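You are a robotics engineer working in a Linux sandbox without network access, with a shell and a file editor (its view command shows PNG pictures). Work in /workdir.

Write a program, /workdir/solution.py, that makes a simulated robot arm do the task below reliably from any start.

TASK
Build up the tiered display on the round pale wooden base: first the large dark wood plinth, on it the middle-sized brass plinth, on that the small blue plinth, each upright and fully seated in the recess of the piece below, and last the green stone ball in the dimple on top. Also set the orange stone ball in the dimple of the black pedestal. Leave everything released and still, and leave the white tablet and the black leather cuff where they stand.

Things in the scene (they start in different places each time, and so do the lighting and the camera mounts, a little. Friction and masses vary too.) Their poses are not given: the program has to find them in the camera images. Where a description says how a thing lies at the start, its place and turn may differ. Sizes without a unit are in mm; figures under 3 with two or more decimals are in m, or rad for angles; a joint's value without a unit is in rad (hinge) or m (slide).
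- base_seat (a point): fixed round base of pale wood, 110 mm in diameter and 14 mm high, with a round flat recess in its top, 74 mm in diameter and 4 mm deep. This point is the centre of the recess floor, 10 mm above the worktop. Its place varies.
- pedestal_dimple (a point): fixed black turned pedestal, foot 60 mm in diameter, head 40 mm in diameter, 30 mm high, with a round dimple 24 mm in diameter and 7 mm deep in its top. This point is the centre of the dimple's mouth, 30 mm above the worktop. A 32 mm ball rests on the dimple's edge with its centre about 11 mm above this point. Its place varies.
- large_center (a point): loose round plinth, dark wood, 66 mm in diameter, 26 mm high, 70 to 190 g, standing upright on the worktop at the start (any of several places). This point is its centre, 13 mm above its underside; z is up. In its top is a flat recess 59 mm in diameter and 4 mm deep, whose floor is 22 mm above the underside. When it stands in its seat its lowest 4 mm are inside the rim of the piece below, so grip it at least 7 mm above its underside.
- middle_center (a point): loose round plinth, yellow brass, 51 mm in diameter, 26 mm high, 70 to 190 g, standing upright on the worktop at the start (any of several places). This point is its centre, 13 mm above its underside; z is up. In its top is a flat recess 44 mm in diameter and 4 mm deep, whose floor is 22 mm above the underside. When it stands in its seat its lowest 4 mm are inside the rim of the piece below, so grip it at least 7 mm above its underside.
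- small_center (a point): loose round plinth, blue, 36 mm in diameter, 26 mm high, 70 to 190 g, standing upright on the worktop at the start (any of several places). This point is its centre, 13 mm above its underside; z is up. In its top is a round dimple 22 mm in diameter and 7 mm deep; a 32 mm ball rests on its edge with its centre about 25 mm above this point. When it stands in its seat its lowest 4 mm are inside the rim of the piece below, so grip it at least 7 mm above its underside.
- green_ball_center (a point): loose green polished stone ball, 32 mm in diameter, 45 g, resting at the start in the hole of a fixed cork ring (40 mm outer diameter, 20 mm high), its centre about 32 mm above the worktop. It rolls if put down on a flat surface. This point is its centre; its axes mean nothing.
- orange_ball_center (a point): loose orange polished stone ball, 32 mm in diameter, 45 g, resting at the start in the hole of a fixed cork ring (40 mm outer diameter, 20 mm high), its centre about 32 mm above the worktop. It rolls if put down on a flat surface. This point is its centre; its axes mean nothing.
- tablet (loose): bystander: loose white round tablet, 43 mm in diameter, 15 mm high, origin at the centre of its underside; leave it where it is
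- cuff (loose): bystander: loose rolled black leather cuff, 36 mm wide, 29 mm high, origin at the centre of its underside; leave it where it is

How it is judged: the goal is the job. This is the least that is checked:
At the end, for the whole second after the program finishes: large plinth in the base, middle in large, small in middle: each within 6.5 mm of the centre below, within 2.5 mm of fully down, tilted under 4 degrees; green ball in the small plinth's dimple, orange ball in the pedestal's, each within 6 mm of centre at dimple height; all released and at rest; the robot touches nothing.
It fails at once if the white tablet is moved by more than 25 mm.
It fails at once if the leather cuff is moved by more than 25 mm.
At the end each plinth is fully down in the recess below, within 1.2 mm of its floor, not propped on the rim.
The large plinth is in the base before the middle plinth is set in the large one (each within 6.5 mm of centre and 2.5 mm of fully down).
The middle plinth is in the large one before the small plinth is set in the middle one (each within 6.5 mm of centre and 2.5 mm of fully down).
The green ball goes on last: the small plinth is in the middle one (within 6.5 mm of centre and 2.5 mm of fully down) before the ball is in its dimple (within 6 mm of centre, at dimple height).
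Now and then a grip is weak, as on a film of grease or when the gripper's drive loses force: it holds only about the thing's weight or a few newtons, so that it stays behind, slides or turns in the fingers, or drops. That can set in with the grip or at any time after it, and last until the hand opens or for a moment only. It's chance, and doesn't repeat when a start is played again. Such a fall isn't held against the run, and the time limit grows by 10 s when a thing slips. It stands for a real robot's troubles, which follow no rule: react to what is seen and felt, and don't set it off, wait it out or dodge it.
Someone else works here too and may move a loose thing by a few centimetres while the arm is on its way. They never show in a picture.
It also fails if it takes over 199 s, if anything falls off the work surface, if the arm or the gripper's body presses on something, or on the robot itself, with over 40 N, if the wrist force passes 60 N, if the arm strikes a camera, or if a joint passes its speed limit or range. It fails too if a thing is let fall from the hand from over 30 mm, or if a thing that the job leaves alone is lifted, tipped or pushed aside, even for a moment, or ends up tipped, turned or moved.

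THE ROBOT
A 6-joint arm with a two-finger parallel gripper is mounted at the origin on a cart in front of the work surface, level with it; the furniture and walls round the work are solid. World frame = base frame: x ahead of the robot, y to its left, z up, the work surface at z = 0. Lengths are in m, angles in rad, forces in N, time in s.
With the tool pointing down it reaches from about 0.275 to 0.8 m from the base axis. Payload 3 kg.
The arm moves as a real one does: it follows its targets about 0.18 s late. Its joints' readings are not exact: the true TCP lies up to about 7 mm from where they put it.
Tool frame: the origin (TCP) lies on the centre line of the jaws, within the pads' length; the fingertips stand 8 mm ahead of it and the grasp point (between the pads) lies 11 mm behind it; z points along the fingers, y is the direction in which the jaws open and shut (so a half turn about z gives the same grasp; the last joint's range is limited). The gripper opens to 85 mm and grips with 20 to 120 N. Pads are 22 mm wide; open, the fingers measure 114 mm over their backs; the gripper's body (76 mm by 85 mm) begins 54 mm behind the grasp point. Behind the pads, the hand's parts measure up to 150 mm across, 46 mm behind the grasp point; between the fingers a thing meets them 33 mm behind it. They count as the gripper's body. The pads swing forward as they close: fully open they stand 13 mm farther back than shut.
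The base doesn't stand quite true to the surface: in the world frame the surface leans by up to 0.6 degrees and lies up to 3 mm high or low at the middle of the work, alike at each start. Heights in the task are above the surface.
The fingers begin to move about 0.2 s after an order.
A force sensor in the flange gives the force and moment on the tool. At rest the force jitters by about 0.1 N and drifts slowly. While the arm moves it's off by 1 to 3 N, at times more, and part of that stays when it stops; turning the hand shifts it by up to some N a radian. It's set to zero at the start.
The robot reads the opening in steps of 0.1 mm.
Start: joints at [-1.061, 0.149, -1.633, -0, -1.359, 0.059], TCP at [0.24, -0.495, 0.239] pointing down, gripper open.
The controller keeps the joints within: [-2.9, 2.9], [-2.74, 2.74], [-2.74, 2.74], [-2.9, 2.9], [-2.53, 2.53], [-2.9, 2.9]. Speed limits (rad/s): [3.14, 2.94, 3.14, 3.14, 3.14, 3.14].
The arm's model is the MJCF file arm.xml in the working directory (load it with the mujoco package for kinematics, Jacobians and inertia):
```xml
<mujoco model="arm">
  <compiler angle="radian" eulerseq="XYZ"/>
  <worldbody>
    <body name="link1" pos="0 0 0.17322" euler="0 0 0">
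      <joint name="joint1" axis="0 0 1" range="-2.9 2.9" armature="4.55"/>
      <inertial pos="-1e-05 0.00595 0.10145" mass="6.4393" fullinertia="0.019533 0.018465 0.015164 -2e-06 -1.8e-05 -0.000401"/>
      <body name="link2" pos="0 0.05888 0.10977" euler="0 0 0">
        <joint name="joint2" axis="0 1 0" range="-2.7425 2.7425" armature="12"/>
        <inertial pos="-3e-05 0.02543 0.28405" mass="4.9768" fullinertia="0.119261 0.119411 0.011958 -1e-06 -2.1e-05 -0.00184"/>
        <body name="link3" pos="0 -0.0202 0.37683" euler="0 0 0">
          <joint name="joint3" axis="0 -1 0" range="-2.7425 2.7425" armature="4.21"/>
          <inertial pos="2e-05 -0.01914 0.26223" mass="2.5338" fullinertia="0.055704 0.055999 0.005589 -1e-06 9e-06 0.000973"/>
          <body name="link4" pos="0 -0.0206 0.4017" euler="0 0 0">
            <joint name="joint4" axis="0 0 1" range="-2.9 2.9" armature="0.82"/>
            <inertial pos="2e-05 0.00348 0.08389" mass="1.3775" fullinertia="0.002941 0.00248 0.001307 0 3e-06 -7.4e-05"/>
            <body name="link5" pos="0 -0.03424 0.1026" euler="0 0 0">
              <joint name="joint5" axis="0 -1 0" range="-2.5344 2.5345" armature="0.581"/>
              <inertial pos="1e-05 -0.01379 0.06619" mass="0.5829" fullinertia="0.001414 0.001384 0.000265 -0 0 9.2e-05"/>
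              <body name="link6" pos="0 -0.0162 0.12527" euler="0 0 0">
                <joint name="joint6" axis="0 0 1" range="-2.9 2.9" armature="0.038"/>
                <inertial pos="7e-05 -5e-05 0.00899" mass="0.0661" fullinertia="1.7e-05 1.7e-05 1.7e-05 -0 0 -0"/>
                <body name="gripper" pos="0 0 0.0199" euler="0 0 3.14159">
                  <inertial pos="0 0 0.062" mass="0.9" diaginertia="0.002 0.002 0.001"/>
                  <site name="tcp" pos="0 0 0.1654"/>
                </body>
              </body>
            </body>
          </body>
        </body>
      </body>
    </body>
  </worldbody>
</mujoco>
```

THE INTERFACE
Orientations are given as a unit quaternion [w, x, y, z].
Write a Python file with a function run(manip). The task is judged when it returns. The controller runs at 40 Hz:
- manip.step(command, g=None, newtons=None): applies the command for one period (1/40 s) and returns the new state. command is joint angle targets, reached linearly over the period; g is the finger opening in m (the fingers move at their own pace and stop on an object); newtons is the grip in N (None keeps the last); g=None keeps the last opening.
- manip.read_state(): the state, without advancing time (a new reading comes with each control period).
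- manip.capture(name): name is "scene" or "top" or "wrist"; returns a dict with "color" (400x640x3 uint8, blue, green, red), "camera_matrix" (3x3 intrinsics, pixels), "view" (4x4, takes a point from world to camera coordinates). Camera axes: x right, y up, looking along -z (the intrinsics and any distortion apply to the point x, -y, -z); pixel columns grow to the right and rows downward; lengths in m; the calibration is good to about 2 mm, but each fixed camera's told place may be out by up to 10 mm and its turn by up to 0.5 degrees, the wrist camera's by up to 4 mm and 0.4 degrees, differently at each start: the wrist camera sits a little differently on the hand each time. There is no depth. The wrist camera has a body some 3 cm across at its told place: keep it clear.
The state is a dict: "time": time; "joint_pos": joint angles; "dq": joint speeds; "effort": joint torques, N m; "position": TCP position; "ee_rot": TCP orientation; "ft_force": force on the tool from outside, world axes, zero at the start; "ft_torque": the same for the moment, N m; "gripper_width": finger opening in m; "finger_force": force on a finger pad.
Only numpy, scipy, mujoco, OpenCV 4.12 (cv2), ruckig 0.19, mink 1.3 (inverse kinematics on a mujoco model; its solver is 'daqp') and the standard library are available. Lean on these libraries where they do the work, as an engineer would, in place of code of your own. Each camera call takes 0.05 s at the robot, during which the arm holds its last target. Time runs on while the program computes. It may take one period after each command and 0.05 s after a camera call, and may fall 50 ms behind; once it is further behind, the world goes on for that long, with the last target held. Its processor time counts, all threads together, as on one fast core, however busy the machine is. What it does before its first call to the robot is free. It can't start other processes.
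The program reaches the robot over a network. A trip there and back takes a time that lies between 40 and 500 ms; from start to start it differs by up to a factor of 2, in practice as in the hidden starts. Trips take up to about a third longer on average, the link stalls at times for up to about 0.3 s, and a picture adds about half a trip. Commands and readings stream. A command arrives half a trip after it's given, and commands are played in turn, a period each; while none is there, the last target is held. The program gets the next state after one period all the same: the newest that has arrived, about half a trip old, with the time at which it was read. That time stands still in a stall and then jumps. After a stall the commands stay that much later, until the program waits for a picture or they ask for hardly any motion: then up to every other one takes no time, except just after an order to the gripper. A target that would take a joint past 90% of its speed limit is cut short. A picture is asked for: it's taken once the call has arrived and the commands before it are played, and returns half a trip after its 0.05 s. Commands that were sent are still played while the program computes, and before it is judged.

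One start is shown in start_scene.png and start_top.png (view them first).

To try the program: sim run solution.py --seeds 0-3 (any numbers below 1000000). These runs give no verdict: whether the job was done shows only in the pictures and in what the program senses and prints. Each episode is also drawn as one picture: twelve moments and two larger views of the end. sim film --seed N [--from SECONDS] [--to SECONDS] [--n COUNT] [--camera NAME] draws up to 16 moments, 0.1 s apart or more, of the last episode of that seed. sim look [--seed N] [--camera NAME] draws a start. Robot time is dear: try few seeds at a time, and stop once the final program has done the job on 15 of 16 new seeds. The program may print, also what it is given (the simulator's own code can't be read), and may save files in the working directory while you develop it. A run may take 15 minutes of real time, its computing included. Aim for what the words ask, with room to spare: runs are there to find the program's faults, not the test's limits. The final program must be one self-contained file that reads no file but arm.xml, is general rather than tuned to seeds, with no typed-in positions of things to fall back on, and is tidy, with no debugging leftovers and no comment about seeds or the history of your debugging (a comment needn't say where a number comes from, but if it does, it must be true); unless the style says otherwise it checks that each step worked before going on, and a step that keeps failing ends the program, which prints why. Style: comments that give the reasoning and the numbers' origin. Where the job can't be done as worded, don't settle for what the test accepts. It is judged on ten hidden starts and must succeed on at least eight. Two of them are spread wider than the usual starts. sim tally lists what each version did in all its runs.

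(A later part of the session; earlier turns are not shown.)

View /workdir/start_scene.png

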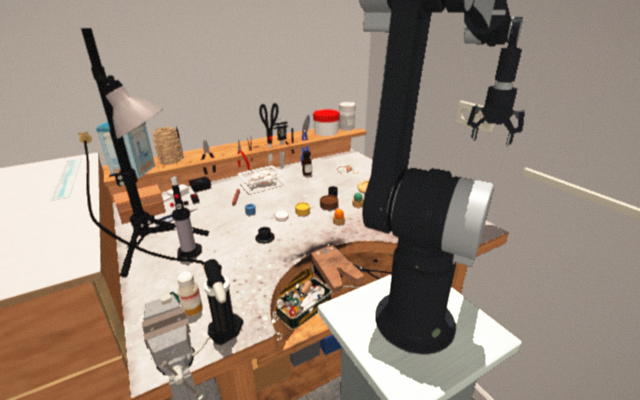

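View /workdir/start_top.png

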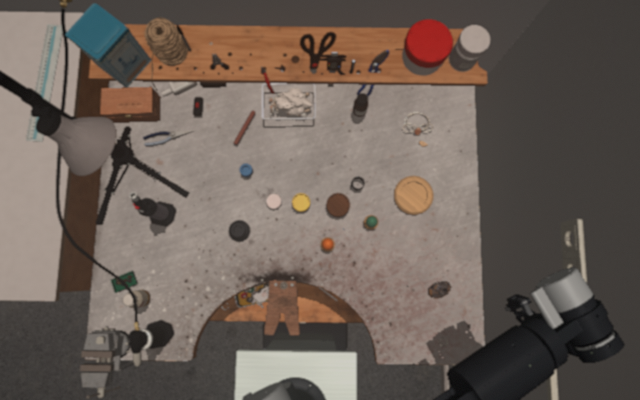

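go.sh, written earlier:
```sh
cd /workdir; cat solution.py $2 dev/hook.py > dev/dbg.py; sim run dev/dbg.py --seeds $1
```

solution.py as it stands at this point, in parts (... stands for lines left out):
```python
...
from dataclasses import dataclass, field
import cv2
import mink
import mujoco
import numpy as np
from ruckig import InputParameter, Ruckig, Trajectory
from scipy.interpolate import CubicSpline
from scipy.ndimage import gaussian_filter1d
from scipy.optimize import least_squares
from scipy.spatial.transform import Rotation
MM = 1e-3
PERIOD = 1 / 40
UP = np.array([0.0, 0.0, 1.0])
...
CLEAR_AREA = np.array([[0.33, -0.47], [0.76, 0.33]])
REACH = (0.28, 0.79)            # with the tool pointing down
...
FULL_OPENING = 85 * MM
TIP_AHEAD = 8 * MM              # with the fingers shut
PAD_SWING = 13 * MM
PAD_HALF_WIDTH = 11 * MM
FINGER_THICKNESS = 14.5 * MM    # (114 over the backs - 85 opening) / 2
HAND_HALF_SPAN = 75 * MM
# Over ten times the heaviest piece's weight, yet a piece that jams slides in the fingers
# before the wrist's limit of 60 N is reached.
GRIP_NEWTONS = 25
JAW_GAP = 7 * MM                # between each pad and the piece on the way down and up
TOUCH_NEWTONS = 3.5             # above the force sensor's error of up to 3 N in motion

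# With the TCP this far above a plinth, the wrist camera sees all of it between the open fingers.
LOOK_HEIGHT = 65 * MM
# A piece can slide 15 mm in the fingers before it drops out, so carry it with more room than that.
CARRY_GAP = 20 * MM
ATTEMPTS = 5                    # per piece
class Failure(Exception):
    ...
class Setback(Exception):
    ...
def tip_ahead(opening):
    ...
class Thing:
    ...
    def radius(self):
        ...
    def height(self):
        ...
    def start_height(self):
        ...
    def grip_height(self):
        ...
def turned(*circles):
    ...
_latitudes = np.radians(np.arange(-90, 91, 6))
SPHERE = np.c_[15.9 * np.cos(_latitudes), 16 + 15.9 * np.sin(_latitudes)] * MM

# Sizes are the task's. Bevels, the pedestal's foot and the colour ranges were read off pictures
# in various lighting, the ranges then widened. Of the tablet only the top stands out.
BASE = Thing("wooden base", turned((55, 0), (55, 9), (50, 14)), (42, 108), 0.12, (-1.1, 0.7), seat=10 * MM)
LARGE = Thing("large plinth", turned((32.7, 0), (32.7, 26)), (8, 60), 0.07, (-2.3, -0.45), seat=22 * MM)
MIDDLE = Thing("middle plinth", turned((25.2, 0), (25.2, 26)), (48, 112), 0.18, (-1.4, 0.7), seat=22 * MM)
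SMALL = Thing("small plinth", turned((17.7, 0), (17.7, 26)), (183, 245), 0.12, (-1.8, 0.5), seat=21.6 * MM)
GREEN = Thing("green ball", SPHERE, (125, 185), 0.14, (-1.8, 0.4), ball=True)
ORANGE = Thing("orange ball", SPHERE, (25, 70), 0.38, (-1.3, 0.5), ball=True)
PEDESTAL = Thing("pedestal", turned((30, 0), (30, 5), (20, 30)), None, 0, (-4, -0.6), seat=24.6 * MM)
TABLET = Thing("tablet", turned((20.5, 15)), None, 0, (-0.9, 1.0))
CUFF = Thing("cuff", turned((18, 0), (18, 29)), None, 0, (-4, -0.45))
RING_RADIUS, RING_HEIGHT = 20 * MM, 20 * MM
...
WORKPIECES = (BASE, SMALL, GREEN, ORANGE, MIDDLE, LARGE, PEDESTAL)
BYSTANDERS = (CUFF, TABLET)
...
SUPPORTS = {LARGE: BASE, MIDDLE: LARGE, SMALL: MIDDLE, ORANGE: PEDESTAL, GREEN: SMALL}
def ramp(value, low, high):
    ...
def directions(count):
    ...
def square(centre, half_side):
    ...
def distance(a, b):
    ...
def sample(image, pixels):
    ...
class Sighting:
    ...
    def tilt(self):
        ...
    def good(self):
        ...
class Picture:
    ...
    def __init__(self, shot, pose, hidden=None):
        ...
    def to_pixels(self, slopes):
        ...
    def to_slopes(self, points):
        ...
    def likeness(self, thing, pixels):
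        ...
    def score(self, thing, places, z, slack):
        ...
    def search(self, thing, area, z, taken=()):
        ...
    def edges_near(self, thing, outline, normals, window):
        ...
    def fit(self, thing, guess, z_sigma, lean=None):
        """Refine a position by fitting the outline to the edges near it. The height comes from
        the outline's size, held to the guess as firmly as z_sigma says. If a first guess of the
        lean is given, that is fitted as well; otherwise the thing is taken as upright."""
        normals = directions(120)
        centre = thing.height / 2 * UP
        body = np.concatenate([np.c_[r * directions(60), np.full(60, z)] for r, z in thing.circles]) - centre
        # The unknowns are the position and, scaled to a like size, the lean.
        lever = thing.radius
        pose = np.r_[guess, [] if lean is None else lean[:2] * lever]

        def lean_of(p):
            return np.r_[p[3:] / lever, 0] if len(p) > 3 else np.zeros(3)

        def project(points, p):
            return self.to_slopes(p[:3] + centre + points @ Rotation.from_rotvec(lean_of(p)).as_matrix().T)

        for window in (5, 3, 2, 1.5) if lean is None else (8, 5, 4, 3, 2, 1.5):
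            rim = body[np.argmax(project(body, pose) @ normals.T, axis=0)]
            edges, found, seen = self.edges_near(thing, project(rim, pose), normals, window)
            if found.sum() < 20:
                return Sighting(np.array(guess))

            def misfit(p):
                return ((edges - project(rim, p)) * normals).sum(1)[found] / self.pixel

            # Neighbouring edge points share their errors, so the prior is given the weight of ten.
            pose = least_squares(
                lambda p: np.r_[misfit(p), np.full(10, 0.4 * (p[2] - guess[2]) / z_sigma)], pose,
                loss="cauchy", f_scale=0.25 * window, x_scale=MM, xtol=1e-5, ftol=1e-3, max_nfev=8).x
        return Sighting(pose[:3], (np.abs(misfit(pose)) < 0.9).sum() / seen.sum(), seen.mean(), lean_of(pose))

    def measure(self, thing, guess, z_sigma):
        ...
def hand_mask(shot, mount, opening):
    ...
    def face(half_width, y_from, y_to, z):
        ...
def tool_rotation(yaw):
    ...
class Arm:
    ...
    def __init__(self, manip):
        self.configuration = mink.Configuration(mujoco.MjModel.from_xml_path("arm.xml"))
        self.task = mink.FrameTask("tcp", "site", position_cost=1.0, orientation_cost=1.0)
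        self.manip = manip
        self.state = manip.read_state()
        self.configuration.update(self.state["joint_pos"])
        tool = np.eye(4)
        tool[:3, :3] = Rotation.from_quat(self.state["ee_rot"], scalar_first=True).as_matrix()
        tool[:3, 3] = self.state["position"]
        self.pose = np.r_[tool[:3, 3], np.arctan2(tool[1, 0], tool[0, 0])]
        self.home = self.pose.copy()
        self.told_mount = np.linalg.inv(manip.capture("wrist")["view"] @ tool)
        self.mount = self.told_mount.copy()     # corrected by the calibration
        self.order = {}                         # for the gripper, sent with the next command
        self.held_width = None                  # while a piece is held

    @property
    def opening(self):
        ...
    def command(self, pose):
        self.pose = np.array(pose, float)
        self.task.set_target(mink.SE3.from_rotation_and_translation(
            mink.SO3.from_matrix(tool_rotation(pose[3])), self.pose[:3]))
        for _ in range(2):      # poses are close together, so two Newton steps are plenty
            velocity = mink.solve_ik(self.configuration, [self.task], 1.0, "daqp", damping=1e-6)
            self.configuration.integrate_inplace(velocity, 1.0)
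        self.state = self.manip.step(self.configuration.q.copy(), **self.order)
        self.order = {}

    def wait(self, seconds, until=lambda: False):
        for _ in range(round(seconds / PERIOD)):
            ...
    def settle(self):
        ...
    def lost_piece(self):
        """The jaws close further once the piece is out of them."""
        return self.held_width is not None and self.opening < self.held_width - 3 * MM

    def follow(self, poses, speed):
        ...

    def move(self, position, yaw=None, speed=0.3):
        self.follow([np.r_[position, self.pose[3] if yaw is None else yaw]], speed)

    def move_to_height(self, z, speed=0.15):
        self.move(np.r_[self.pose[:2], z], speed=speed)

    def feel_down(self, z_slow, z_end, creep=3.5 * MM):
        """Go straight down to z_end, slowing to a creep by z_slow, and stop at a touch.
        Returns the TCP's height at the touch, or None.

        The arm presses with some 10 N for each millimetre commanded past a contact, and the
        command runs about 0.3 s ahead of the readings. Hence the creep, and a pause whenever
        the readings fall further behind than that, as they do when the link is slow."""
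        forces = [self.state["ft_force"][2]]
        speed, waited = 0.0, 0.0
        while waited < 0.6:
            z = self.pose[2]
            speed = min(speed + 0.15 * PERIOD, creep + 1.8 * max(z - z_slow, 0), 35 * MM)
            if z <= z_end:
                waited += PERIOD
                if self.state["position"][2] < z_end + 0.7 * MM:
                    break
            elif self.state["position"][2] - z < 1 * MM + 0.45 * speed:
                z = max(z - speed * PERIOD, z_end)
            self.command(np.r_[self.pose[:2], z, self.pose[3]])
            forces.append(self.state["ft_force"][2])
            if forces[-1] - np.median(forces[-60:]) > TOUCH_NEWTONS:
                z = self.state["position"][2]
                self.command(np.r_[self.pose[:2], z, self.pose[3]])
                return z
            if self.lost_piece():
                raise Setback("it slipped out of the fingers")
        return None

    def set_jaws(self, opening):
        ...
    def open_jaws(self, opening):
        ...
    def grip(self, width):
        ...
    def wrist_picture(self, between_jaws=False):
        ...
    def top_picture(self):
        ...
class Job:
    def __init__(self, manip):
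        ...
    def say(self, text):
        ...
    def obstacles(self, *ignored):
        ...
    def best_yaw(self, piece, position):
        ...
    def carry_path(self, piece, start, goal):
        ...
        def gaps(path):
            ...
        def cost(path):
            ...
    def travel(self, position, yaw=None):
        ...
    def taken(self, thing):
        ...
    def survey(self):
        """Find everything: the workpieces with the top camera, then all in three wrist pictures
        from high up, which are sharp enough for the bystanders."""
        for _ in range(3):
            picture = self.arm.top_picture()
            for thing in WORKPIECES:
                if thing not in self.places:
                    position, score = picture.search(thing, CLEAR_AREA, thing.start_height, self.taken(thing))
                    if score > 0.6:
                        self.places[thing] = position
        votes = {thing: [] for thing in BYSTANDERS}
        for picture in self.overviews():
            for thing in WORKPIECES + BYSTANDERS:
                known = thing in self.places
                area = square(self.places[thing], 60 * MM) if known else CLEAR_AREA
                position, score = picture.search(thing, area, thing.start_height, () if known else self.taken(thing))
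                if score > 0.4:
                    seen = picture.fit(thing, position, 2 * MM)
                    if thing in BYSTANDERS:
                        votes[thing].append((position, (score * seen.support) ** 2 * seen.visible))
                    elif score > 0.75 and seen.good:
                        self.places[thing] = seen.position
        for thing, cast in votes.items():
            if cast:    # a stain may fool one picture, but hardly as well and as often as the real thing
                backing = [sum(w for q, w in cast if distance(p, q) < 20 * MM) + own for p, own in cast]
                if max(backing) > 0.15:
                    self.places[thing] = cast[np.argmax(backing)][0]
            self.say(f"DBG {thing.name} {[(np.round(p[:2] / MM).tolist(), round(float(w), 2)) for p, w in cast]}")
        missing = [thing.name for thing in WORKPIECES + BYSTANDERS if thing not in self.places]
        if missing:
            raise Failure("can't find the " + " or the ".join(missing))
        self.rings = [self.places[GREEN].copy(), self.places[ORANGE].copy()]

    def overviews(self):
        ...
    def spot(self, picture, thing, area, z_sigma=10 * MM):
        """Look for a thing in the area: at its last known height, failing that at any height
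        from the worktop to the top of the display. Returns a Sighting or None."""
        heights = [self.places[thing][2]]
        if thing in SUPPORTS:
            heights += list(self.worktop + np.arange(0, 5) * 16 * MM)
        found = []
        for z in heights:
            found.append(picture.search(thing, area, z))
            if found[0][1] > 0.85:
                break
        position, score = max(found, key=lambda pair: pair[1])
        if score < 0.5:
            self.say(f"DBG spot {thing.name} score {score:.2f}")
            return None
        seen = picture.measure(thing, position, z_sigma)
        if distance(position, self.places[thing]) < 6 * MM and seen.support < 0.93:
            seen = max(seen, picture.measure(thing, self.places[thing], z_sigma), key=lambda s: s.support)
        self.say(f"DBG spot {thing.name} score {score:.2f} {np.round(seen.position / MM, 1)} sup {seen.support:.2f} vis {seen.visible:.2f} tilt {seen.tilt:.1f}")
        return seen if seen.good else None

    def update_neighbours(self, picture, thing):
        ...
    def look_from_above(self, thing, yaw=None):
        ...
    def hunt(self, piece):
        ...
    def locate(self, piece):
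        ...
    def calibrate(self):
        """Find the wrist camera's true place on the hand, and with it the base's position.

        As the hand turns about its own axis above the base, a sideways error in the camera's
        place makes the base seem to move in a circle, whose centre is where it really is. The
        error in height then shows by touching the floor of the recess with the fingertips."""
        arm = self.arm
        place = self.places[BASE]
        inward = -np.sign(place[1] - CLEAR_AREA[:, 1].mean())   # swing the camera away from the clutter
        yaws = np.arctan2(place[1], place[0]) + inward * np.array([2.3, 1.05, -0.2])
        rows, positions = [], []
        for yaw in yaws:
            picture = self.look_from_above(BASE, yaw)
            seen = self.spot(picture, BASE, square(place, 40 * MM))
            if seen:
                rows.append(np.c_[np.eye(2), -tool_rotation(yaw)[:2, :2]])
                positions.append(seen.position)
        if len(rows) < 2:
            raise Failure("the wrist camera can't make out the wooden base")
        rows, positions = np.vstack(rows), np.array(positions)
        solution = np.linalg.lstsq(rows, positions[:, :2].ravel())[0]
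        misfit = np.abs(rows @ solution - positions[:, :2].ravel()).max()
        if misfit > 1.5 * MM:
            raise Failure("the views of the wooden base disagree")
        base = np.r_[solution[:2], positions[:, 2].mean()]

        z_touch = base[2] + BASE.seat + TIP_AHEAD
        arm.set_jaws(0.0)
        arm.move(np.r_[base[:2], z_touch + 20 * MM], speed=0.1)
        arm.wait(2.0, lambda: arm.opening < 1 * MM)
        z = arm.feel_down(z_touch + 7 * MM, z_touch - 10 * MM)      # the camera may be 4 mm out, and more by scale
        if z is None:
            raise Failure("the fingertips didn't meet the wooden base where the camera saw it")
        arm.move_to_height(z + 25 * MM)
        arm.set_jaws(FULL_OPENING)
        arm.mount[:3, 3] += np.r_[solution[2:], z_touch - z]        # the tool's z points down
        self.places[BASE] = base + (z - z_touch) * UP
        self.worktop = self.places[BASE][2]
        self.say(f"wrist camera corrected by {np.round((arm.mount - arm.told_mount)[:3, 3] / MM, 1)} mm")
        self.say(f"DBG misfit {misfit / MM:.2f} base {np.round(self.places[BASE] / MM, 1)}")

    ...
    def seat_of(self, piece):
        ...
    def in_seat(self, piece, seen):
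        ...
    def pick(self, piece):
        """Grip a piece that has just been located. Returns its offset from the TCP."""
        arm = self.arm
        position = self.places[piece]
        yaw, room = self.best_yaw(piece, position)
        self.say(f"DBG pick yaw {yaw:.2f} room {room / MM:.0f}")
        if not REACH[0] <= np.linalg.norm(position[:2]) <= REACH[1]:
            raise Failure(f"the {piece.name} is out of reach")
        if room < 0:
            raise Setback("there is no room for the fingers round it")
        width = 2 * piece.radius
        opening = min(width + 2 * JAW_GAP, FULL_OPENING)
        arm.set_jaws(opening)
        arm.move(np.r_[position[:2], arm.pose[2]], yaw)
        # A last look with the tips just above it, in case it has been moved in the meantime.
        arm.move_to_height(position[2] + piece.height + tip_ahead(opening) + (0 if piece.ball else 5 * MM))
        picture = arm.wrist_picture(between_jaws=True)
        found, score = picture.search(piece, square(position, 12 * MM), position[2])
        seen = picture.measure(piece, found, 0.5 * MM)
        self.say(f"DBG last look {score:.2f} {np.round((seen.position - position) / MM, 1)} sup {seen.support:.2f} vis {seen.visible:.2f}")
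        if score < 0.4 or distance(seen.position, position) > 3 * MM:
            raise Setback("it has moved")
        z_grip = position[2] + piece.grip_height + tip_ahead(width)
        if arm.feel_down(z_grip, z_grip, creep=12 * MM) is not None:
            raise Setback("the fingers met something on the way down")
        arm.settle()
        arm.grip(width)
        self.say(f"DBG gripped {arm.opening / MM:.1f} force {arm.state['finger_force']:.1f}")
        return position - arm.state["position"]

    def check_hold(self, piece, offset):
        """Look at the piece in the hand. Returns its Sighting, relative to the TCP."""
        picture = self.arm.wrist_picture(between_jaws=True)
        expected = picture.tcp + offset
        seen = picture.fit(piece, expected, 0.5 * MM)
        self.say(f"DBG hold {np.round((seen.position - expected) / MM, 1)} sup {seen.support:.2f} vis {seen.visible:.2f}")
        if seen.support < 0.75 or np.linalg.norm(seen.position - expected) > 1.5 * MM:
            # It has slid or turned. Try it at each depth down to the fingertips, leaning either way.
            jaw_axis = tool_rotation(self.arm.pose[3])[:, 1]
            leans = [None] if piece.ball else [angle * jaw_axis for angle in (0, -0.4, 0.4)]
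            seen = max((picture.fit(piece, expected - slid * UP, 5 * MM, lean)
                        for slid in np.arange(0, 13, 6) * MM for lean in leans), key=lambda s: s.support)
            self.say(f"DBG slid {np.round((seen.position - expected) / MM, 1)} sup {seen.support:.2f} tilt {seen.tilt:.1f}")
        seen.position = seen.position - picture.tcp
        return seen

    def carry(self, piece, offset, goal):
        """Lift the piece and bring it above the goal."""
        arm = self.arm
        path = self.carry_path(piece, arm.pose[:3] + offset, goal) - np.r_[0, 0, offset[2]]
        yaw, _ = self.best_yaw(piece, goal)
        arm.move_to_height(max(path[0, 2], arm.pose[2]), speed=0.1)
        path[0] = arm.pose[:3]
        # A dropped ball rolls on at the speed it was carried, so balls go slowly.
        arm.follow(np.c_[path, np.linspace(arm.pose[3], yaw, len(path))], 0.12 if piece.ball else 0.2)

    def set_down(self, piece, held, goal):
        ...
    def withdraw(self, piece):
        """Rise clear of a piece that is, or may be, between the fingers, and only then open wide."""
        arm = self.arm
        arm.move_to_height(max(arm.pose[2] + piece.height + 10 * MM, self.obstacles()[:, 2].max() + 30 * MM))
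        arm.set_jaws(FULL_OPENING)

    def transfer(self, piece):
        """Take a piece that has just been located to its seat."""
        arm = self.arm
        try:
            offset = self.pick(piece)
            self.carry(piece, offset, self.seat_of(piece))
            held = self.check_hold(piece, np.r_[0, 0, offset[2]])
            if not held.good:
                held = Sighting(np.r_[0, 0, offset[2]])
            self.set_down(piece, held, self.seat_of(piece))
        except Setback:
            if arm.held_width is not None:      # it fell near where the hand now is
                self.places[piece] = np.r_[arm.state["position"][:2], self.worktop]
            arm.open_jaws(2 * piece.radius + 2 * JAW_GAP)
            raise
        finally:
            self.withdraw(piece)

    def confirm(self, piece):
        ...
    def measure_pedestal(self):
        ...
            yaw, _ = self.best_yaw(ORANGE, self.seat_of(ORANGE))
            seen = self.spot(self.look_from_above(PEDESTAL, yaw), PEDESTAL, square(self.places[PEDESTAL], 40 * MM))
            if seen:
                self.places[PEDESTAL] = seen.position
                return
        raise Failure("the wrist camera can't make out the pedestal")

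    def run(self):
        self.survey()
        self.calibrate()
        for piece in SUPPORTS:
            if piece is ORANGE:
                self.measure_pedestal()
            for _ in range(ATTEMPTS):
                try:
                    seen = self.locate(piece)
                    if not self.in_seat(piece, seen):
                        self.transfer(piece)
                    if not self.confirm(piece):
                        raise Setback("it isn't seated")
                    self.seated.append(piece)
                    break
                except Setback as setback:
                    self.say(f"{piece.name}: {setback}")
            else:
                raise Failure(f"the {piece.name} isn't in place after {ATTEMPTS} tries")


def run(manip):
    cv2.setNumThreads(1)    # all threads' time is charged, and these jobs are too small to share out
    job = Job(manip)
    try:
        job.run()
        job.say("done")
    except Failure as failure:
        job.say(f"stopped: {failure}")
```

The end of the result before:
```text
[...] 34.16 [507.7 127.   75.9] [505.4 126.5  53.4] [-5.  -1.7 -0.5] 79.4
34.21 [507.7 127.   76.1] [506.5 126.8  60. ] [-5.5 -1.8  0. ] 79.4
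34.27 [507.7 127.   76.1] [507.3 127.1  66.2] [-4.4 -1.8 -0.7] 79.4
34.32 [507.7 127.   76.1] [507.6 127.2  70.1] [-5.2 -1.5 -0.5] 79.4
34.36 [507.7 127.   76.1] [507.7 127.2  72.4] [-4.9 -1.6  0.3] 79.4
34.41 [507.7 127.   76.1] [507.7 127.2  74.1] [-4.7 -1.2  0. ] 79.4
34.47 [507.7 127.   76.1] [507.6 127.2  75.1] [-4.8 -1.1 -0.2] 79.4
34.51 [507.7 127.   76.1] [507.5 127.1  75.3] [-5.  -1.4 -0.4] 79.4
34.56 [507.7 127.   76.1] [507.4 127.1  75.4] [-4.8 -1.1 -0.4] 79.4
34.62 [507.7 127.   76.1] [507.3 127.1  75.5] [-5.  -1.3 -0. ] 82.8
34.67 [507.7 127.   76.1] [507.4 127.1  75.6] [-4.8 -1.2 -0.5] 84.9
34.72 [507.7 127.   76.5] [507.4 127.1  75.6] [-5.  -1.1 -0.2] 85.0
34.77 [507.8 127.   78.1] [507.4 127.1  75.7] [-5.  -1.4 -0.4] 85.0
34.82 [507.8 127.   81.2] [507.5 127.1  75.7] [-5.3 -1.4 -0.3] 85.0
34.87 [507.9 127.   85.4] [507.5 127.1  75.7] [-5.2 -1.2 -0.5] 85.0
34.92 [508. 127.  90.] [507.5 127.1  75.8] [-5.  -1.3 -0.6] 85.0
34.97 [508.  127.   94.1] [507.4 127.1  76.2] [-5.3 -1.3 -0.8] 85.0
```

```bash
cd /workdir; cat > dev/ed.py <<'E'
s=open('solution.py').read()
def rep(a,b):
    global s
    assert s.count(a)==1,(a,s.count(a)); s=s.replace(a,b)
def between(a,b,new):
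    global s
    i=s.index(a); j=s.index(b,i) if b else len(s); s=s[:i]+new+s[j:]
def save(): open('solution.py','w').write(s)
E
python - <<'E'
exec(open('dev/ed.py').read())
between("            # Neighbouring edge points share","        return Sighting(pose[:3], (np",'''            def residuals(p):
                # Stray edges are discounted (Cauchy loss), but not the guess of the height. Edge
                # points share their errors, so together they count as one measurement of 1/8 pixel.
                gaps, scale = misfit(p), 0.25 * window
                robust = np.sign(gaps) * scale * np.sqrt(np.log1p((gaps / scale) ** 2))
                return np.r_[robust * 8 / np.sqrt(len(normals)), (p[2] - guess[2]) / z_sigma]

            pose = least_squares(residuals, pose, x_scale=MM, xtol=1e-5, ftol=1e-3, max_nfev=10).x
''')
rep("seen = picture.fit(thing, position, 2 * MM)","seen = picture.fit(thing, position, 5 * MM)")
rep('''                        self.places[thing] = seen.position
        for thing, cast''','''                        self.places[thing] = position
        for thing, cast''')
rep('''        heights = [self.places[thing][2]]
        if thing in SUPPORTS:
            heights += list(self.worktop + np.arange(0, 5) * 16 * MM)
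''','''        heights = [self.places[thing][2], *(self.worktop + np.arange(5 if thing in SUPPORTS else 1) * 16 * MM)]
''')
rep("GRIP_NEWTONS = 25","GRIP_NEWTONS = 22")
rep('''    def feel_down(''','''    def rise(self, z):
        """Friction makes the shoulder start late, which pulls a brisk lift 4 mm sideways.
        So take the first millimetres slowly."""
        if z > self.pose[2]:
            self.move_to_height(min(z, self.pose[2] + 5 * MM), speed=0.025)
            self.move_to_height(z, speed=0.1)

    def feel_down(''')
rep("def feel_down(self, z_slow, z_end, creep=3.5 * MM):","def feel_down(self, z_slow, z_end, creep=3.5 * MM):")
rep("creep + 1.8 * max(z - z_slow, 0), 35 * MM)","creep + 1.3 * max(z - z_slow, 0), 25 * MM)")
rep("runs about 0.3 s ahead","runs about 0.4 s ahead")
rep("arm.feel_down(z_grip, z_grip, creep=12 * MM)","arm.feel_down(arm.pose[2], z_grip, creep=11 * MM)")
rep("arm.move_to_height(z + 25 * MM)","arm.rise(z + 25 * MM)")
rep("arm.move_to_height(max(path[0, 2], arm.pose[2]), speed=0.1)","arm.rise(path[0, 2])")
rep("arm.move_to_height(max(arm.pose[2] + piece.height + 10 * MM, self.obstacles()[:, 2].max() + 30 * MM))","arm.rise(max(arm.pose[2] + piece.height + 10 * MM, self.obstacles()[:, 2].max() + 30 * MM))")
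between("    def check_hold(","    def carry(",'''    def check_hold(self, piece, offset):
        """Look at the piece in the hand, where it was gripped at this offset from the TCP.
        Returns a Sighting relative to the TCP."""
        picture = self.arm.wrist_picture(between_jaws=True)
        expected = picture.tcp + offset
        seen = picture.fit(piece, expected, 0.5 * MM)
        self.say(f"DBG hold {np.round((seen.position - expected) / MM, 1)} sup {seen.support:.2f}")
        if seen.support > 0.75 and np.linalg.norm(seen.position - expected) < 2 * MM:
            return Sighting(offset)
        # It may have slid or turned. Try it at each depth down to the fingertips, leaning either way.
        jaw_axis = tool_rotation(self.arm.pose[3])[:, 1]
        leans = [None] if piece.ball else [None, *(angle * jaw_axis for angle in (0, -0.4, 0.4))]
        best = max((picture.fit(piece, expected - slid * UP, 5 * MM, lean)
                    for slid in np.arange(0, 13, 6) * MM for lean in leans), key=lambda s: s.support - 0.05 * (s.tilt > 0))
        self.say(f"DBG slid {np.round((best.position - expected) / MM, 1)} sup {best.support:.2f} tilt {best.tilt:.1f}")
        if not best.good or best.position[2] > expected[2] + 4 * MM:    # nothing slides upward
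            return Sighting(offset)
        best.position = best.position - picture.tcp
        return best

''')
rep('''            if not held.good:
                held = Sighting(np.r_[0, 0, offset[2]])
''','')
between("    def run(self):","def run(manip)",'''    def recheck(self):
        """Whatever fell or was fumbled may have knocked a finished piece, so look again at the
        top of the display and at the pedestal, and strike off what is no longer in place."""
        for piece in reversed(self.seated.copy()):
            covered = any(SUPPORTS[other] is piece for other in self.seated)
            if not covered and not self.confirm(piece):
                self.say(f"the {piece.name} is no longer in place")
                self.seated.remove(piece)

    def run(self):
        self.survey()
        self.calibrate()
        tries = dict.fromkeys(SUPPORTS, 0)
        while len(self.seated) < len(SUPPORTS):
            piece = next(piece for piece in SUPPORTS if piece not in self.seated)
            if tries[piece] == ATTEMPTS:
                raise Failure(f"the {piece.name} isn't in place after {ATTEMPTS} tries")
            if piece is ORANGE and tries[piece] == 0:
                self.measure_pedestal()
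            tries[piece] += 1
            try:
                if not self.in_seat(piece, self.locate(piece)):
                    self.transfer(piece)
                if not self.confirm(piece):
                    raise Setback("it isn't seated")
                self.seated.append(piece)
            except Setback as setback:
                self.say(f"{piece.name}: {setback}")
                self.recheck()


''')
save()
E
cat > dev/drop.py <<'E'


# dev only: let go of chosen pieces part-way through their first carry, to exercise recovery
PLAN_DROP = DROPS
_carry = Job.carry
def carry(self, piece, offset, goal):
    frac = PLAN_DROP.pop(piece.name.split()[0], None)
    arm = self.arm
    if frac is None: return _carry(self, piece, offset, goal)
    start = arm.pose.copy(); n = [None]; cmd = arm.command
    def command(pose):
        d = distance(np.array(pose), goal)
        if n[0] is None and d < (frac * distance(start, goal) if frac < 1 else frac * MM):
            n[0] = 0; arm.order = dict(g=2 * piece.radius + .004); self.say(f'INJECT drop at {np.round(pose, 3)}')
        elif n[0] is not None:
            n[0] += 1
            if n[0] == 8: arm.order = dict(g=2 * piece.radius - .012)
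        cmd(pose)
    arm.command = command
    try: return _carry(self, piece, offset, goal)
    finally: del arm.command
Job.carry = carry
E
sed "s/DROPS/dict(large=.6, orange=.6)/" dev/drop.py > dev/d1.py; sh dev/go.sh 20 dev/d1.py
```

```text
seed 20: ran (146.25 s, 0.38 s of it while the program computed)
  peaks (forces smoothed over 0.04 s; joint_speed as a share of its limit): {'wrist_N': 18.87, 'joint_speed': 0.56}; upsets: ['large was moved 26 mm at 4.3 s']
  printed:
       6.5 s  DBG cuff [([557.0, -150.0], 0.77), ([558.0, -150.0], 0.87), ([560.0, -150.0], 0.72)]
       6.5 s  DBG tablet [([537.0, 24.0], 0.95), ([539.0, 24.0], 0.92), ([540.0, 24.0], 0.98)]
       9.9 s  DBG spot wooden base score 1.00 [ 460.7 -400.    -2.4] sup 1.00 vis 1.00 tilt 0.0
      11.8 s  DBG spot wooden base score 1.00 [ 460.  -398.8   -2.5] sup 1.00 vis 1.00 tilt 0.0
      13.5 s  DBG spot wooden base score 1.00 [ 460.9 -397.5   -2.5] sup 1.00 vis 1.00 tilt 0.0
      19.9 s  wrist camera corrected by [1.2 0.5 0.5] mm
      19.9 s  DBG misfit 0.04 base [ 461.2 -398.8   -3. ]
      23.8 s  DBG spot large plinth score 1.00 [550.  -47.9  -2.2] sup 0.99 vis 1.00 tilt 0.0
      23.8 s  DBG pick yaw -0.84 room 25
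      25.6 s  DBG last look 1.00 [-0.1 -0.   0.4] sup 0.95 vis 1.00
      28.3 s  DBG gripped 65.1 force 23.4
      31.2 s  INJECT drop at [ 0.387 -0.198  0.056 -0.799]
      34.4 s  large plinth: it slipped out of the fingers
      36.6 s  DBG spot large plinth score 1.00 [ 381.9 -218.7   -3.6] sup 0.99 vis 0.67 tilt 0.0
      36.6 s  DBG large plinth moved [-8. 87. -1.]
      38.1 s  DBG spot large plinth score 1.00 [ 382.4 -220.6   -3.2] sup 1.00 vis 1.00 tilt 0.0
      38.1 s  DBG pick yaw -0.92 room 25
      39.8 s  DBG last look 1.00 [-0.3  0.1  0.3] sup 0.94 vis 1.00
      42.6 s  DBG gripped 65.4 force 21.6
      46.5 s  DBG hold [-0.3  0.2  0.4] sup 0.93
      49.5 s  DBG touch -0.0
      49.6 s  DBG force [-2.1  0.8  8.7]
      52.9 s  DBG spot large plinth score 0.89 [ 461.1 -398.9    7.4] sup 0.89 vis 1.00 tilt 0.0
      52.9 s  the large plinth is in place, 0.1 mm off centre
      55.4 s  DBG spot middle plinth score 1.00 [429.7  27.9  -3.4] sup 1.00 vis 1.00 tilt 0.0
      55.4 s  DBG pick yaw -0.89 room 25
      56.9 s  DBG last look 1.00 [-0.3  0.   0.3] sup 0.98 vis 1.00
      59.7 s  DBG gripped 50.2 force 21.7
      64.5 s  DBG hold [-0.3  0.1  0.5] sup 0.91
      67.8 s  DBG touch -0.7
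      67.9 s  DBG force [-1.9  0.2  7.4]
      71.2 s  DBG spot middle plinth score 0.95 [ 460.9 -399.4   28.7] sup 0.99 vis 1.00 tilt 0.0
      71.2 s  the middle plinth is in place, 0.6 mm off centre
      72.8 s  DBG spot small plinth score 1.00 [ 445.9 -254.7   -4.7] sup 1.00 vis 1.00 tilt 0.0
      72.8 s  DBG pick yaw -0.52 room 25
      74.5 s  DBG last look 1.00 [-0.3  0.2  0.4] sup 0.90 vis 1.00
      77.5 s  DBG gripped 34.8 force 22.7
      80.6 s  DBG hold [-0.4  0.3  0.5] sup 0.88
      84.4 s  DBG touch -2.0
      84.5 s  DBG force [-2.8  0.1  9.3]
      88.0 s  DBG spot small plinth score 1.00 [ 461.  -400.7   50.6] sup 0.95 vis 1.00 tilt 0.0
      88.0 s  the small plinth is in place, 1.3 mm off centre
      91.1 s  DBG spot pedestal score 1.00 [534.8 208.2  -3.4] sup 0.98 vis 1.00 tilt 0.0
      92.6 s  DBG spot orange ball score 1.00 [551.2 118.5  13.7] sup 0.97 vis 1.00 tilt 0.0
      92.6 s  DBG pick yaw -0.59 room 25
      94.3 s  DBG last look 1.00 [-0.2 -0.1  0.2] sup 0.96 vis 1.00
      97.4 s  DBG gripped 30.3 force 22.1
      99.3 s  INJECT drop at [ 0.544  0.155  0.063 -0.583]
     102.2 s  orange ball: it slipped out of the fingers
     105.8 s  DBG spot small plinth score 1.00 [ 461.  -400.8   50.6] sup 1.00 vis 1.00 tilt 0.0
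     105.8 s  the small plinth is in place, 1.4 mm off centre
     109.0 s  DBG spot orange ball score 1.00 [545.9 152.7  -1.4] sup 1.00 vis 1.00 tilt 0.0
     109.0 s  DBG orange ball moved [ 12. -56.   2.]
     110.8 s  DBG spot orange ball score 1.00 [545.2 153.2  -2. ] sup 0.99 vis 1.00 tilt 0.0
     110.8 s  DBG pick yaw -1.33 room 4
     113.1 s  DBG last look 1.00 [-0.4  0.   0.2] sup 0.90 vis 1.00
     116.2 s  DBG gripped 30.3 force 21.8
     119.0 s  DBG hold [ 0.1 -0.7  0.6] sup 0.96
     121.8 s  DBG touch 1.1
     121.9 s  DBG force [-0.5 -3.8  7.2]
     125.4 s  DBG spot orange ball score 1.00 [534.9 207.9  22.2] sup 1.00 vis 1.00 tilt 0.0
     125.4 s  the orange ball is in place, 1.4 mm off centre
     127.7 s  DBG spot green ball score 1.00 [ 637.3 -142.8   13.9] sup 1.00 vis 1.00 tilt 0.0
     127.7 s  DBG pick yaw -0.67 room 25
     129.6 s  DBG last look 1.00 [-0.2 -0.   0.3] sup 1.00 vis 1.00
     132.8 s  DBG gripped 30.3 force 22.8
     137.9 s  DBG hold [-0.2  0.   0.4] sup 0.93
     141.0 s  DBG touch -0.2
     141.2 s  DBG force [-2.3  0.4  7.4]
     144.6 s  DBG spot green ball score 1.00 [ 461.  -401.2   72.8] sup 0.97 vis 1.00 tilt 0.0
     144.6 s  the green ball is in place, 0.3 mm off centre
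     144.6 s  done
    REC 0884e5
seed 20 drawn, picture: /workdir/pics/film_9_20.png
1 run
```

```bash
cd /workdir; python - <<'E'
exec(open('dev/ed.py').read())
rep("turned((17.7, 0), (17.7, 26))","turned((17.6, 0), (17.6, 26))")
rep('''        """The jaws close further once the piece is out of them."""
        return self.held_width is not None and self.opening < self.held_width - 3 * MM
''','''        """The jaws close further once the piece is out of them."""
        return self.held_width is not None and self.opening < self.held_width - 3 * MM
''')
rep('''        self.order = {}

    def wait''','''        self.order = {}
        if not self.lost_piece():
            self.last_held_at = self.state["position"]

    def wait''')
rep('''        self.held_width = None                  # while a piece is held
''','''        self.held_width = None                  # while a piece is held
        self.last_held_at = None                # where the TCP was when a lost piece was last felt
''')
rep('''      # it fell near where the hand now is
                self.places[piece] = np.r_[arm.state["position"][:2], self.worktop]''','''
                self.places[piece] = np.r_[arm.last_held_at[:2], self.worktop]''')
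save()
E
sed "s/DROPS/dict(middle=28, orange=.5, green=.55)/" dev/drop.py > dev/d1.py; sh dev/go.sh 6 dev/d1.py | grep -v -e "DBG force" -e gripped; sed "s/DROPS/dict(large=45, small=30)/" dev/drop.py > dev/d1.py; sh dev/go.sh 23 dev/d1.py | grep -v -e "DBG force" -e gripped
```

```text
seed 6: stopped at 199.01 s: out of time (199.01 s, 2.48 s of it while the program computed)
  peaks (forces smoothed over 0.04 s; joint_speed as a share of its limit): {'wrist_N': 21.06, 'joint_speed': 0.56}
  printed:
       7.0 s  DBG cuff [([520.0, -84.0], 0.74), ([520.0, -85.0], 0.86), ([523.0, -86.0], 0.8)]
       7.0 s  DBG tablet [([574.0, 26.0], 0.97), ([577.0, 26.0], 1.0), ([578.0, 26.0], 1.0)]
       9.7 s  DBG spot wooden base score 1.00 [ 5.082e+02  1.284e+02 -5.000e-01] sup 0.98 vis 1.00 tilt 0.0
      11.6 s  DBG spot wooden base score 1.00 [506.8 127.5  -0.6] sup 1.00 vis 1.00 tilt 0.0
      13.6 s  DBG spot wooden base score 1.00 [507.2 125.9  -0.7] sup 1.00 vis 1.00 tilt 0.0
      20.6 s  wrist camera corrected by [ 1.3 -0.5  1.6] mm
      20.6 s  DBG misfit 0.01 base [508.1 127.   -2.3]
      24.1 s  DBG spot large plinth score 1.00 [699.1  50.8  -1.5] sup 1.00 vis 1.00 tilt 0.0
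      24.1 s  DBG pick yaw 0.77 room 25
      25.7 s  DBG last look 1.00 [-0.1  0.1  0.5] sup 0.99 vis 1.00
      32.6 s  DBG hold [ 0.  -0.2  0.7] sup 0.83
      35.9 s  DBG touch -0.2
      39.4 s  DBG spot large plinth score 1.00 [508.2 127.    8. ] sup 1.00 vis 1.00 tilt 0.0
      39.4 s  the large plinth is in place, 0.1 mm off centre
      41.9 s  DBG spot middle plinth score 1.00 [ 449.2 -143.6   -3.2] sup 1.00 vis 1.00 tilt 0.0
      41.9 s  DBG pick yaw -0.16 room 25
      43.8 s  DBG last look 1.00 [-0.3 -0.   0.4] sup 0.96 vis 1.00
      50.1 s  INJECT drop at [ 0.483  0.116  0.068 -0.155]
      51.1 s  DBG hold [ 1.2  0.7 -0. ] sup 0.26
      51.1 s  DBG slid [ 1.3  2.1 -4.5] sup 0.70 tilt 10.3
      53.9 s  middle plinth: it slipped out of the fingers
      55.6 s  DBG spot large plinth score 0.12
      55.6 s  the large plinth is no longer in place
      56.8 s  DBG spot large plinth score 0.10
      56.8 s  searching for the large plinth
      58.6 s  DBG spot large plinth score 0.55 [306.3  47.2   5.5] sup 0.53 vis 0.57 tilt 0.0
      65.8 s  DBG spot large plinth score 0.35
      65.8 s  searching for the large plinth
      67.5 s  DBG spot large plinth score 0.53 [290.3  54.7  61.9] sup 0.45 vis 0.81 tilt 0.0
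      75.0 s  DBG spot large plinth score 0.26
      75.0 s  searching for the large plinth
      76.7 s  DBG spot large plinth score 0.53 [296.8  50.6  27.3] sup 0.60 vis 0.88 tilt 0.0
      78.7 s  DBG spot large plinth score 0.50
      78.7 s  searching for the large plinth
      80.4 s  DBG spot large plinth score 0.47
      87.1 s  DBG spot large plinth score 0.30
      87.1 s  searching for the large plinth
      88.8 s  DBG spot large plinth score 0.52 [291.2  54.3  63.9] sup 0.49 vis 0.82 tilt 0.0
      96.1 s  DBG spot large plinth score 0.31
      96.1 s  searching for the large plinth
      97.9 s  DBG spot large plinth score 0.52 [290.5  54.9  60.6] sup 0.53 vis 0.82 tilt 0.0
     101.5 s  large plinth: it can't be seen at rest
     105.1 s  DBG spot large plinth score 0.29
     105.1 s  searching for the large plinth
     106.8 s  DBG spot large plinth score 0.53 [296.8  50.4  26.9] sup 0.61 vis 0.90 tilt 0.0
     108.8 s  DBG spot large plinth score 0.51 [300.4  25.4  27.2] sup 0.44 vis 1.00 tilt 0.0
     108.8 s  searching for the large plinth
     110.6 s  DBG spot large plinth score 0.47
     117.4 s  DBG spot large plinth score 0.31
     117.4 s  searching for the large plinth
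     119.1 s  DBG spot large plinth score 0.53 [296.3  50.9  29.3] sup 0.61 vis 0.89 tilt 0.0
     121.1 s  DBG spot large plinth score 0.51 [301.2  25.4  28. ] sup 0.33 vis 1.00 tilt 0.0
     121.1 s  searching for the large plinth
     122.8 s  DBG spot large plinth score 0.47
     129.5 s  DBG spot large plinth score 0.33
     129.5 s  searching for the large plinth
     131.2 s  DBG spot large plinth score 0.52 [290.4  55.   61.2] sup 0.47 vis 0.82 tilt 0.0
     138.3 s  DBG spot large plinth score 0.26
     138.3 s  searching for the large plinth
     140.1 s  DBG spot large plinth score 0.52 [296.7  50.9  28.4] sup 0.65 vis 0.90 tilt 0.0
     140.1 s  large plinth: it can't be seen at rest
     142.1 s  DBG spot large plinth score 0.50
     142.1 s  searching for the large plinth
     143.8 s  DBG spot large plinth score 0.47
     150.4 s  DBG spot large plinth score 0.31
     150.4 s  searching for the large plinth
     152.1 s  DBG spot large plinth score 0.52 [296.9  50.7  27.1] sup 0.54 vis 0.89 tilt 0.0
     159.2 s  DBG spot large plinth score 0.31
     159.2 s  searching for the large plinth
     160.9 s  DBG spot large plinth score 0.53 [297.1  50.4  26.9] sup 0.61 vis 0.88 tilt 0.0
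     163.0 s  DBG spot large plinth score 0.50 [301.   24.5  29.1] sup 0.37 vis 1.00 tilt 0.0
     163.0 s  searching for the large plinth
     164.7 s  DBG spot large plinth score 0.47
     171.4 s  DBG spot large plinth score 0.30
     171.4 s  searching for the large plinth
     173.1 s  DBG spot large plinth score 0.52 [291.2  55.7  62. ] sup 0.51 vis 0.84 tilt 0.0
     180.5 s  DBG spot large plinth score 0.27
     180.5 s  searching for the large plinth
     182.2 s  DBG spot large plinth score 0.52 [296.6  50.8  28.9] sup 0.68 vis 0.90 tilt 0.0
     182.2 s  large plinth: it can't be seen at rest
     184.5 s  DBG spot large plinth score 0.49
     184.5 s  searching for the large plinth
     186.2 s  DBG spot large plinth score 0.46
     193.0 s  DBG spot large plinth score 0.32
     193.0 s  searching for the large plinth
     194.8 s  DBG spot large plinth score 0.51 [290.8  54.5  64.8] sup 0.51 vis 0.81 tilt 0.0
seed 6 drawn, picture: /workdir/pics/film_10_6.png
1 run
seed 23: stopped at 199.01 s: out of time (199.01 s, 1.38 s of it while the program computed)
  peaks (forces smoothed over 0.04 s; joint_speed as a share of its limit): {'wrist_N': 17.57, 'joint_speed': 0.56}; upsets: ['large was moved 27 mm at 8.1 s']
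  printed:
       6.6 s  DBG cuff [([574.0, -142.0], 0.64), ([576.0, -143.0], 0.87), ([577.0, -146.0], 0.78)]
       6.6 s  DBG tablet [([448.0, -32.0], 0.89), ([449.0, -31.0], 0.9), ([449.0, -32.0], 0.87)]
       9.3 s  DBG spot wooden base score 1.00 [ 4.688e+02  1.963e+02 -3.000e-01] sup 1.00 vis 1.00 tilt 0.0
      11.1 s  DBG spot wooden base score 1.00 [466.4 195.4  -0.6] sup 1.00 vis 1.00 tilt 0.0
      13.0 s  DBG spot wooden base score 1.00 [466.5 192.8  -0.6] sup 1.00 vis 1.00 tilt 0.0
      19.9 s  wrist camera corrected by [ 2.2 -0.2  2.1] mm
      19.9 s  DBG misfit 0.03 base [468.2 194.2  -2.6]
      23.6 s  DBG spot large plinth score 1.00 [725.5  76.6  -1.1] sup 1.00 vis 1.00 tilt 0.0
      23.6 s  DBG large plinth moved [22. 18. -1.]
      24.7 s  DBG spot large plinth score 1.00 [725.3  76.2  -1.6] sup 1.00 vis 1.00 tilt 0.0
      24.7 s  DBG pick yaw 0.85 room 25
      26.2 s  DBG last look 1.00 [-0.3  0.2  0.5] sup 0.93 vis 1.00
      31.9 s  INJECT drop at [0.503 0.168 0.044 0.505]
      32.9 s  DBG hold [-0.   0.1  0. ] sup 0.33
      32.9 s  DBG slid [ -2.    0.6 -14. ] sup 0.53 tilt 22.6
      35.2 s  large plinth: it slipped out of the fingers
      36.4 s  DBG spot large plinth score 1.00 [489.8 176.   11.7] sup 0.97 vis 1.00 tilt 0.0
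      36.4 s  DBG large plinth moved [ 13. -10.  14.]
      37.4 s  DBG spot large plinth score 1.00 [489.6 176.   11.4] sup 0.98 vis 1.00 tilt 0.0
      37.4 s  DBG pick yaw 0.34 room 25
      38.9 s  DBG last look 1.00 [-0.1  0.1  0.3] sup 0.93 vis 1.00
      44.1 s  DBG hold [-0.3  0.1  0.3] sup 0.83
      47.1 s  DBG touch 0.2
      50.6 s  DBG spot large plinth score 1.00 [468.5 194.    7.7] sup 0.97 vis 1.00 tilt 0.0
      50.6 s  the large plinth is in place, 0.3 mm off centre
      52.6 s  DBG spot middle plinth score 1.00 [546.2  30.2  -2.3] sup 1.00 vis 1.00 tilt 0.0
      52.6 s  DBG pick yaw -0.39 room 25
      54.2 s  DBG last look 1.00 [-0.2  0.1  0.2] sup 0.97 vis 1.00
      60.5 s  DBG hold [-0.1  0.4  0.5] sup 0.83
      63.6 s  DBG touch -0.3
      67.1 s  DBG spot middle plinth score 0.99 [468.8 194.5  29.3] sup 0.93 vis 1.00 tilt 0.0
      67.1 s  the middle plinth is in place, 0.6 mm off centre
      70.0 s  DBG spot small plinth score 1.00 [ 461.  -321.4   -3.2] sup 1.00 vis 1.00 tilt 0.0
      70.0 s  DBG pick yaw -1.36 room 25
      71.9 s  DBG last look 1.00 [0.1 0.2 0.2] sup 0.98 vis 1.00
      79.4 s  INJECT drop at [ 0.455  0.172  0.092 -1.357]
      80.2 s  DBG hold [-0.1  0.3 -0. ] sup 0.38
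      80.2 s  DBG slid [  0.3   0.7 -15.3] sup 0.63 tilt 34.7
      82.9 s  small plinth: it slipped out of the fingers
      84.4 s  DBG spot middle plinth score 0.30
      84.4 s  the middle plinth is no longer in place
      85.4 s  DBG spot large plinth score 0.11
      85.4 s  the large plinth is no longer in place
      86.5 s  DBG spot large plinth score 0.09
      86.5 s  searching for the large plinth
      88.2 s  DBG spot large plinth score 0.61 [804.2 425.7   8.3] sup 0.44 vis 0.55 tilt 0.0
      95.6 s  DBG spot large plinth score 0.22
      95.6 s  searching for the large plinth
      97.3 s  DBG spot large plinth score 0.33
     104.4 s  DBG spot large plinth score 0.23
     104.4 s  searching for the large plinth
     106.0 s  DBG spot large plinth score 0.32
     113.0 s  DBG spot large plinth score 0.24
     113.0 s  searching for the large plinth
     114.7 s  DBG spot large plinth score 0.26
     122.0 s  DBG spot large plinth score 0.24
     122.0 s  searching for the large plinth
     123.8 s  DBG spot large plinth score 0.28
     130.8 s  DBG spot large plinth score 0.23
     130.8 s  searching for the large plinth
     132.5 s  DBG spot large plinth score 0.32
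     136.1 s  large plinth: it can't be seen at rest
     139.6 s  DBG spot large plinth score 0.21
     139.6 s  searching for the large plinth
     141.2 s  DBG spot large plinth score 0.33
     148.3 s  DBG spot large plinth score 0.22
     148.3 s  searching for the large plinth
     149.9 s  DBG spot large plinth score 0.33
     157.1 s  DBG spot large plinth score 0.25
     157.1 s  searching for the large plinth
     158.8 s  DBG spot large plinth score 0.28
     166.0 s  DBG spot large plinth score 0.23
     166.0 s  searching for the large plinth
     167.7 s  DBG spot large plinth score 0.27
     174.9 s  DBG spot large plinth score 0.25
     174.9 s  searching for the large plinth
     176.6 s  DBG spot large plinth score 0.33
     183.8 s  DBG spot large plinth score 0.24
     183.8 s  searching for the large plinth
     185.4 s  DBG spot large plinth score 0.28
     189.0 s  large plinth: it can't be seen at rest
     192.5 s  DBG spot large plinth score 0.26
     192.5 s  searching for the large plinth
     194.2 s  DBG spot large plinth score 0.33
seed 23 drawn, picture: /workdir/pics/film_11_23.png
1 run
```

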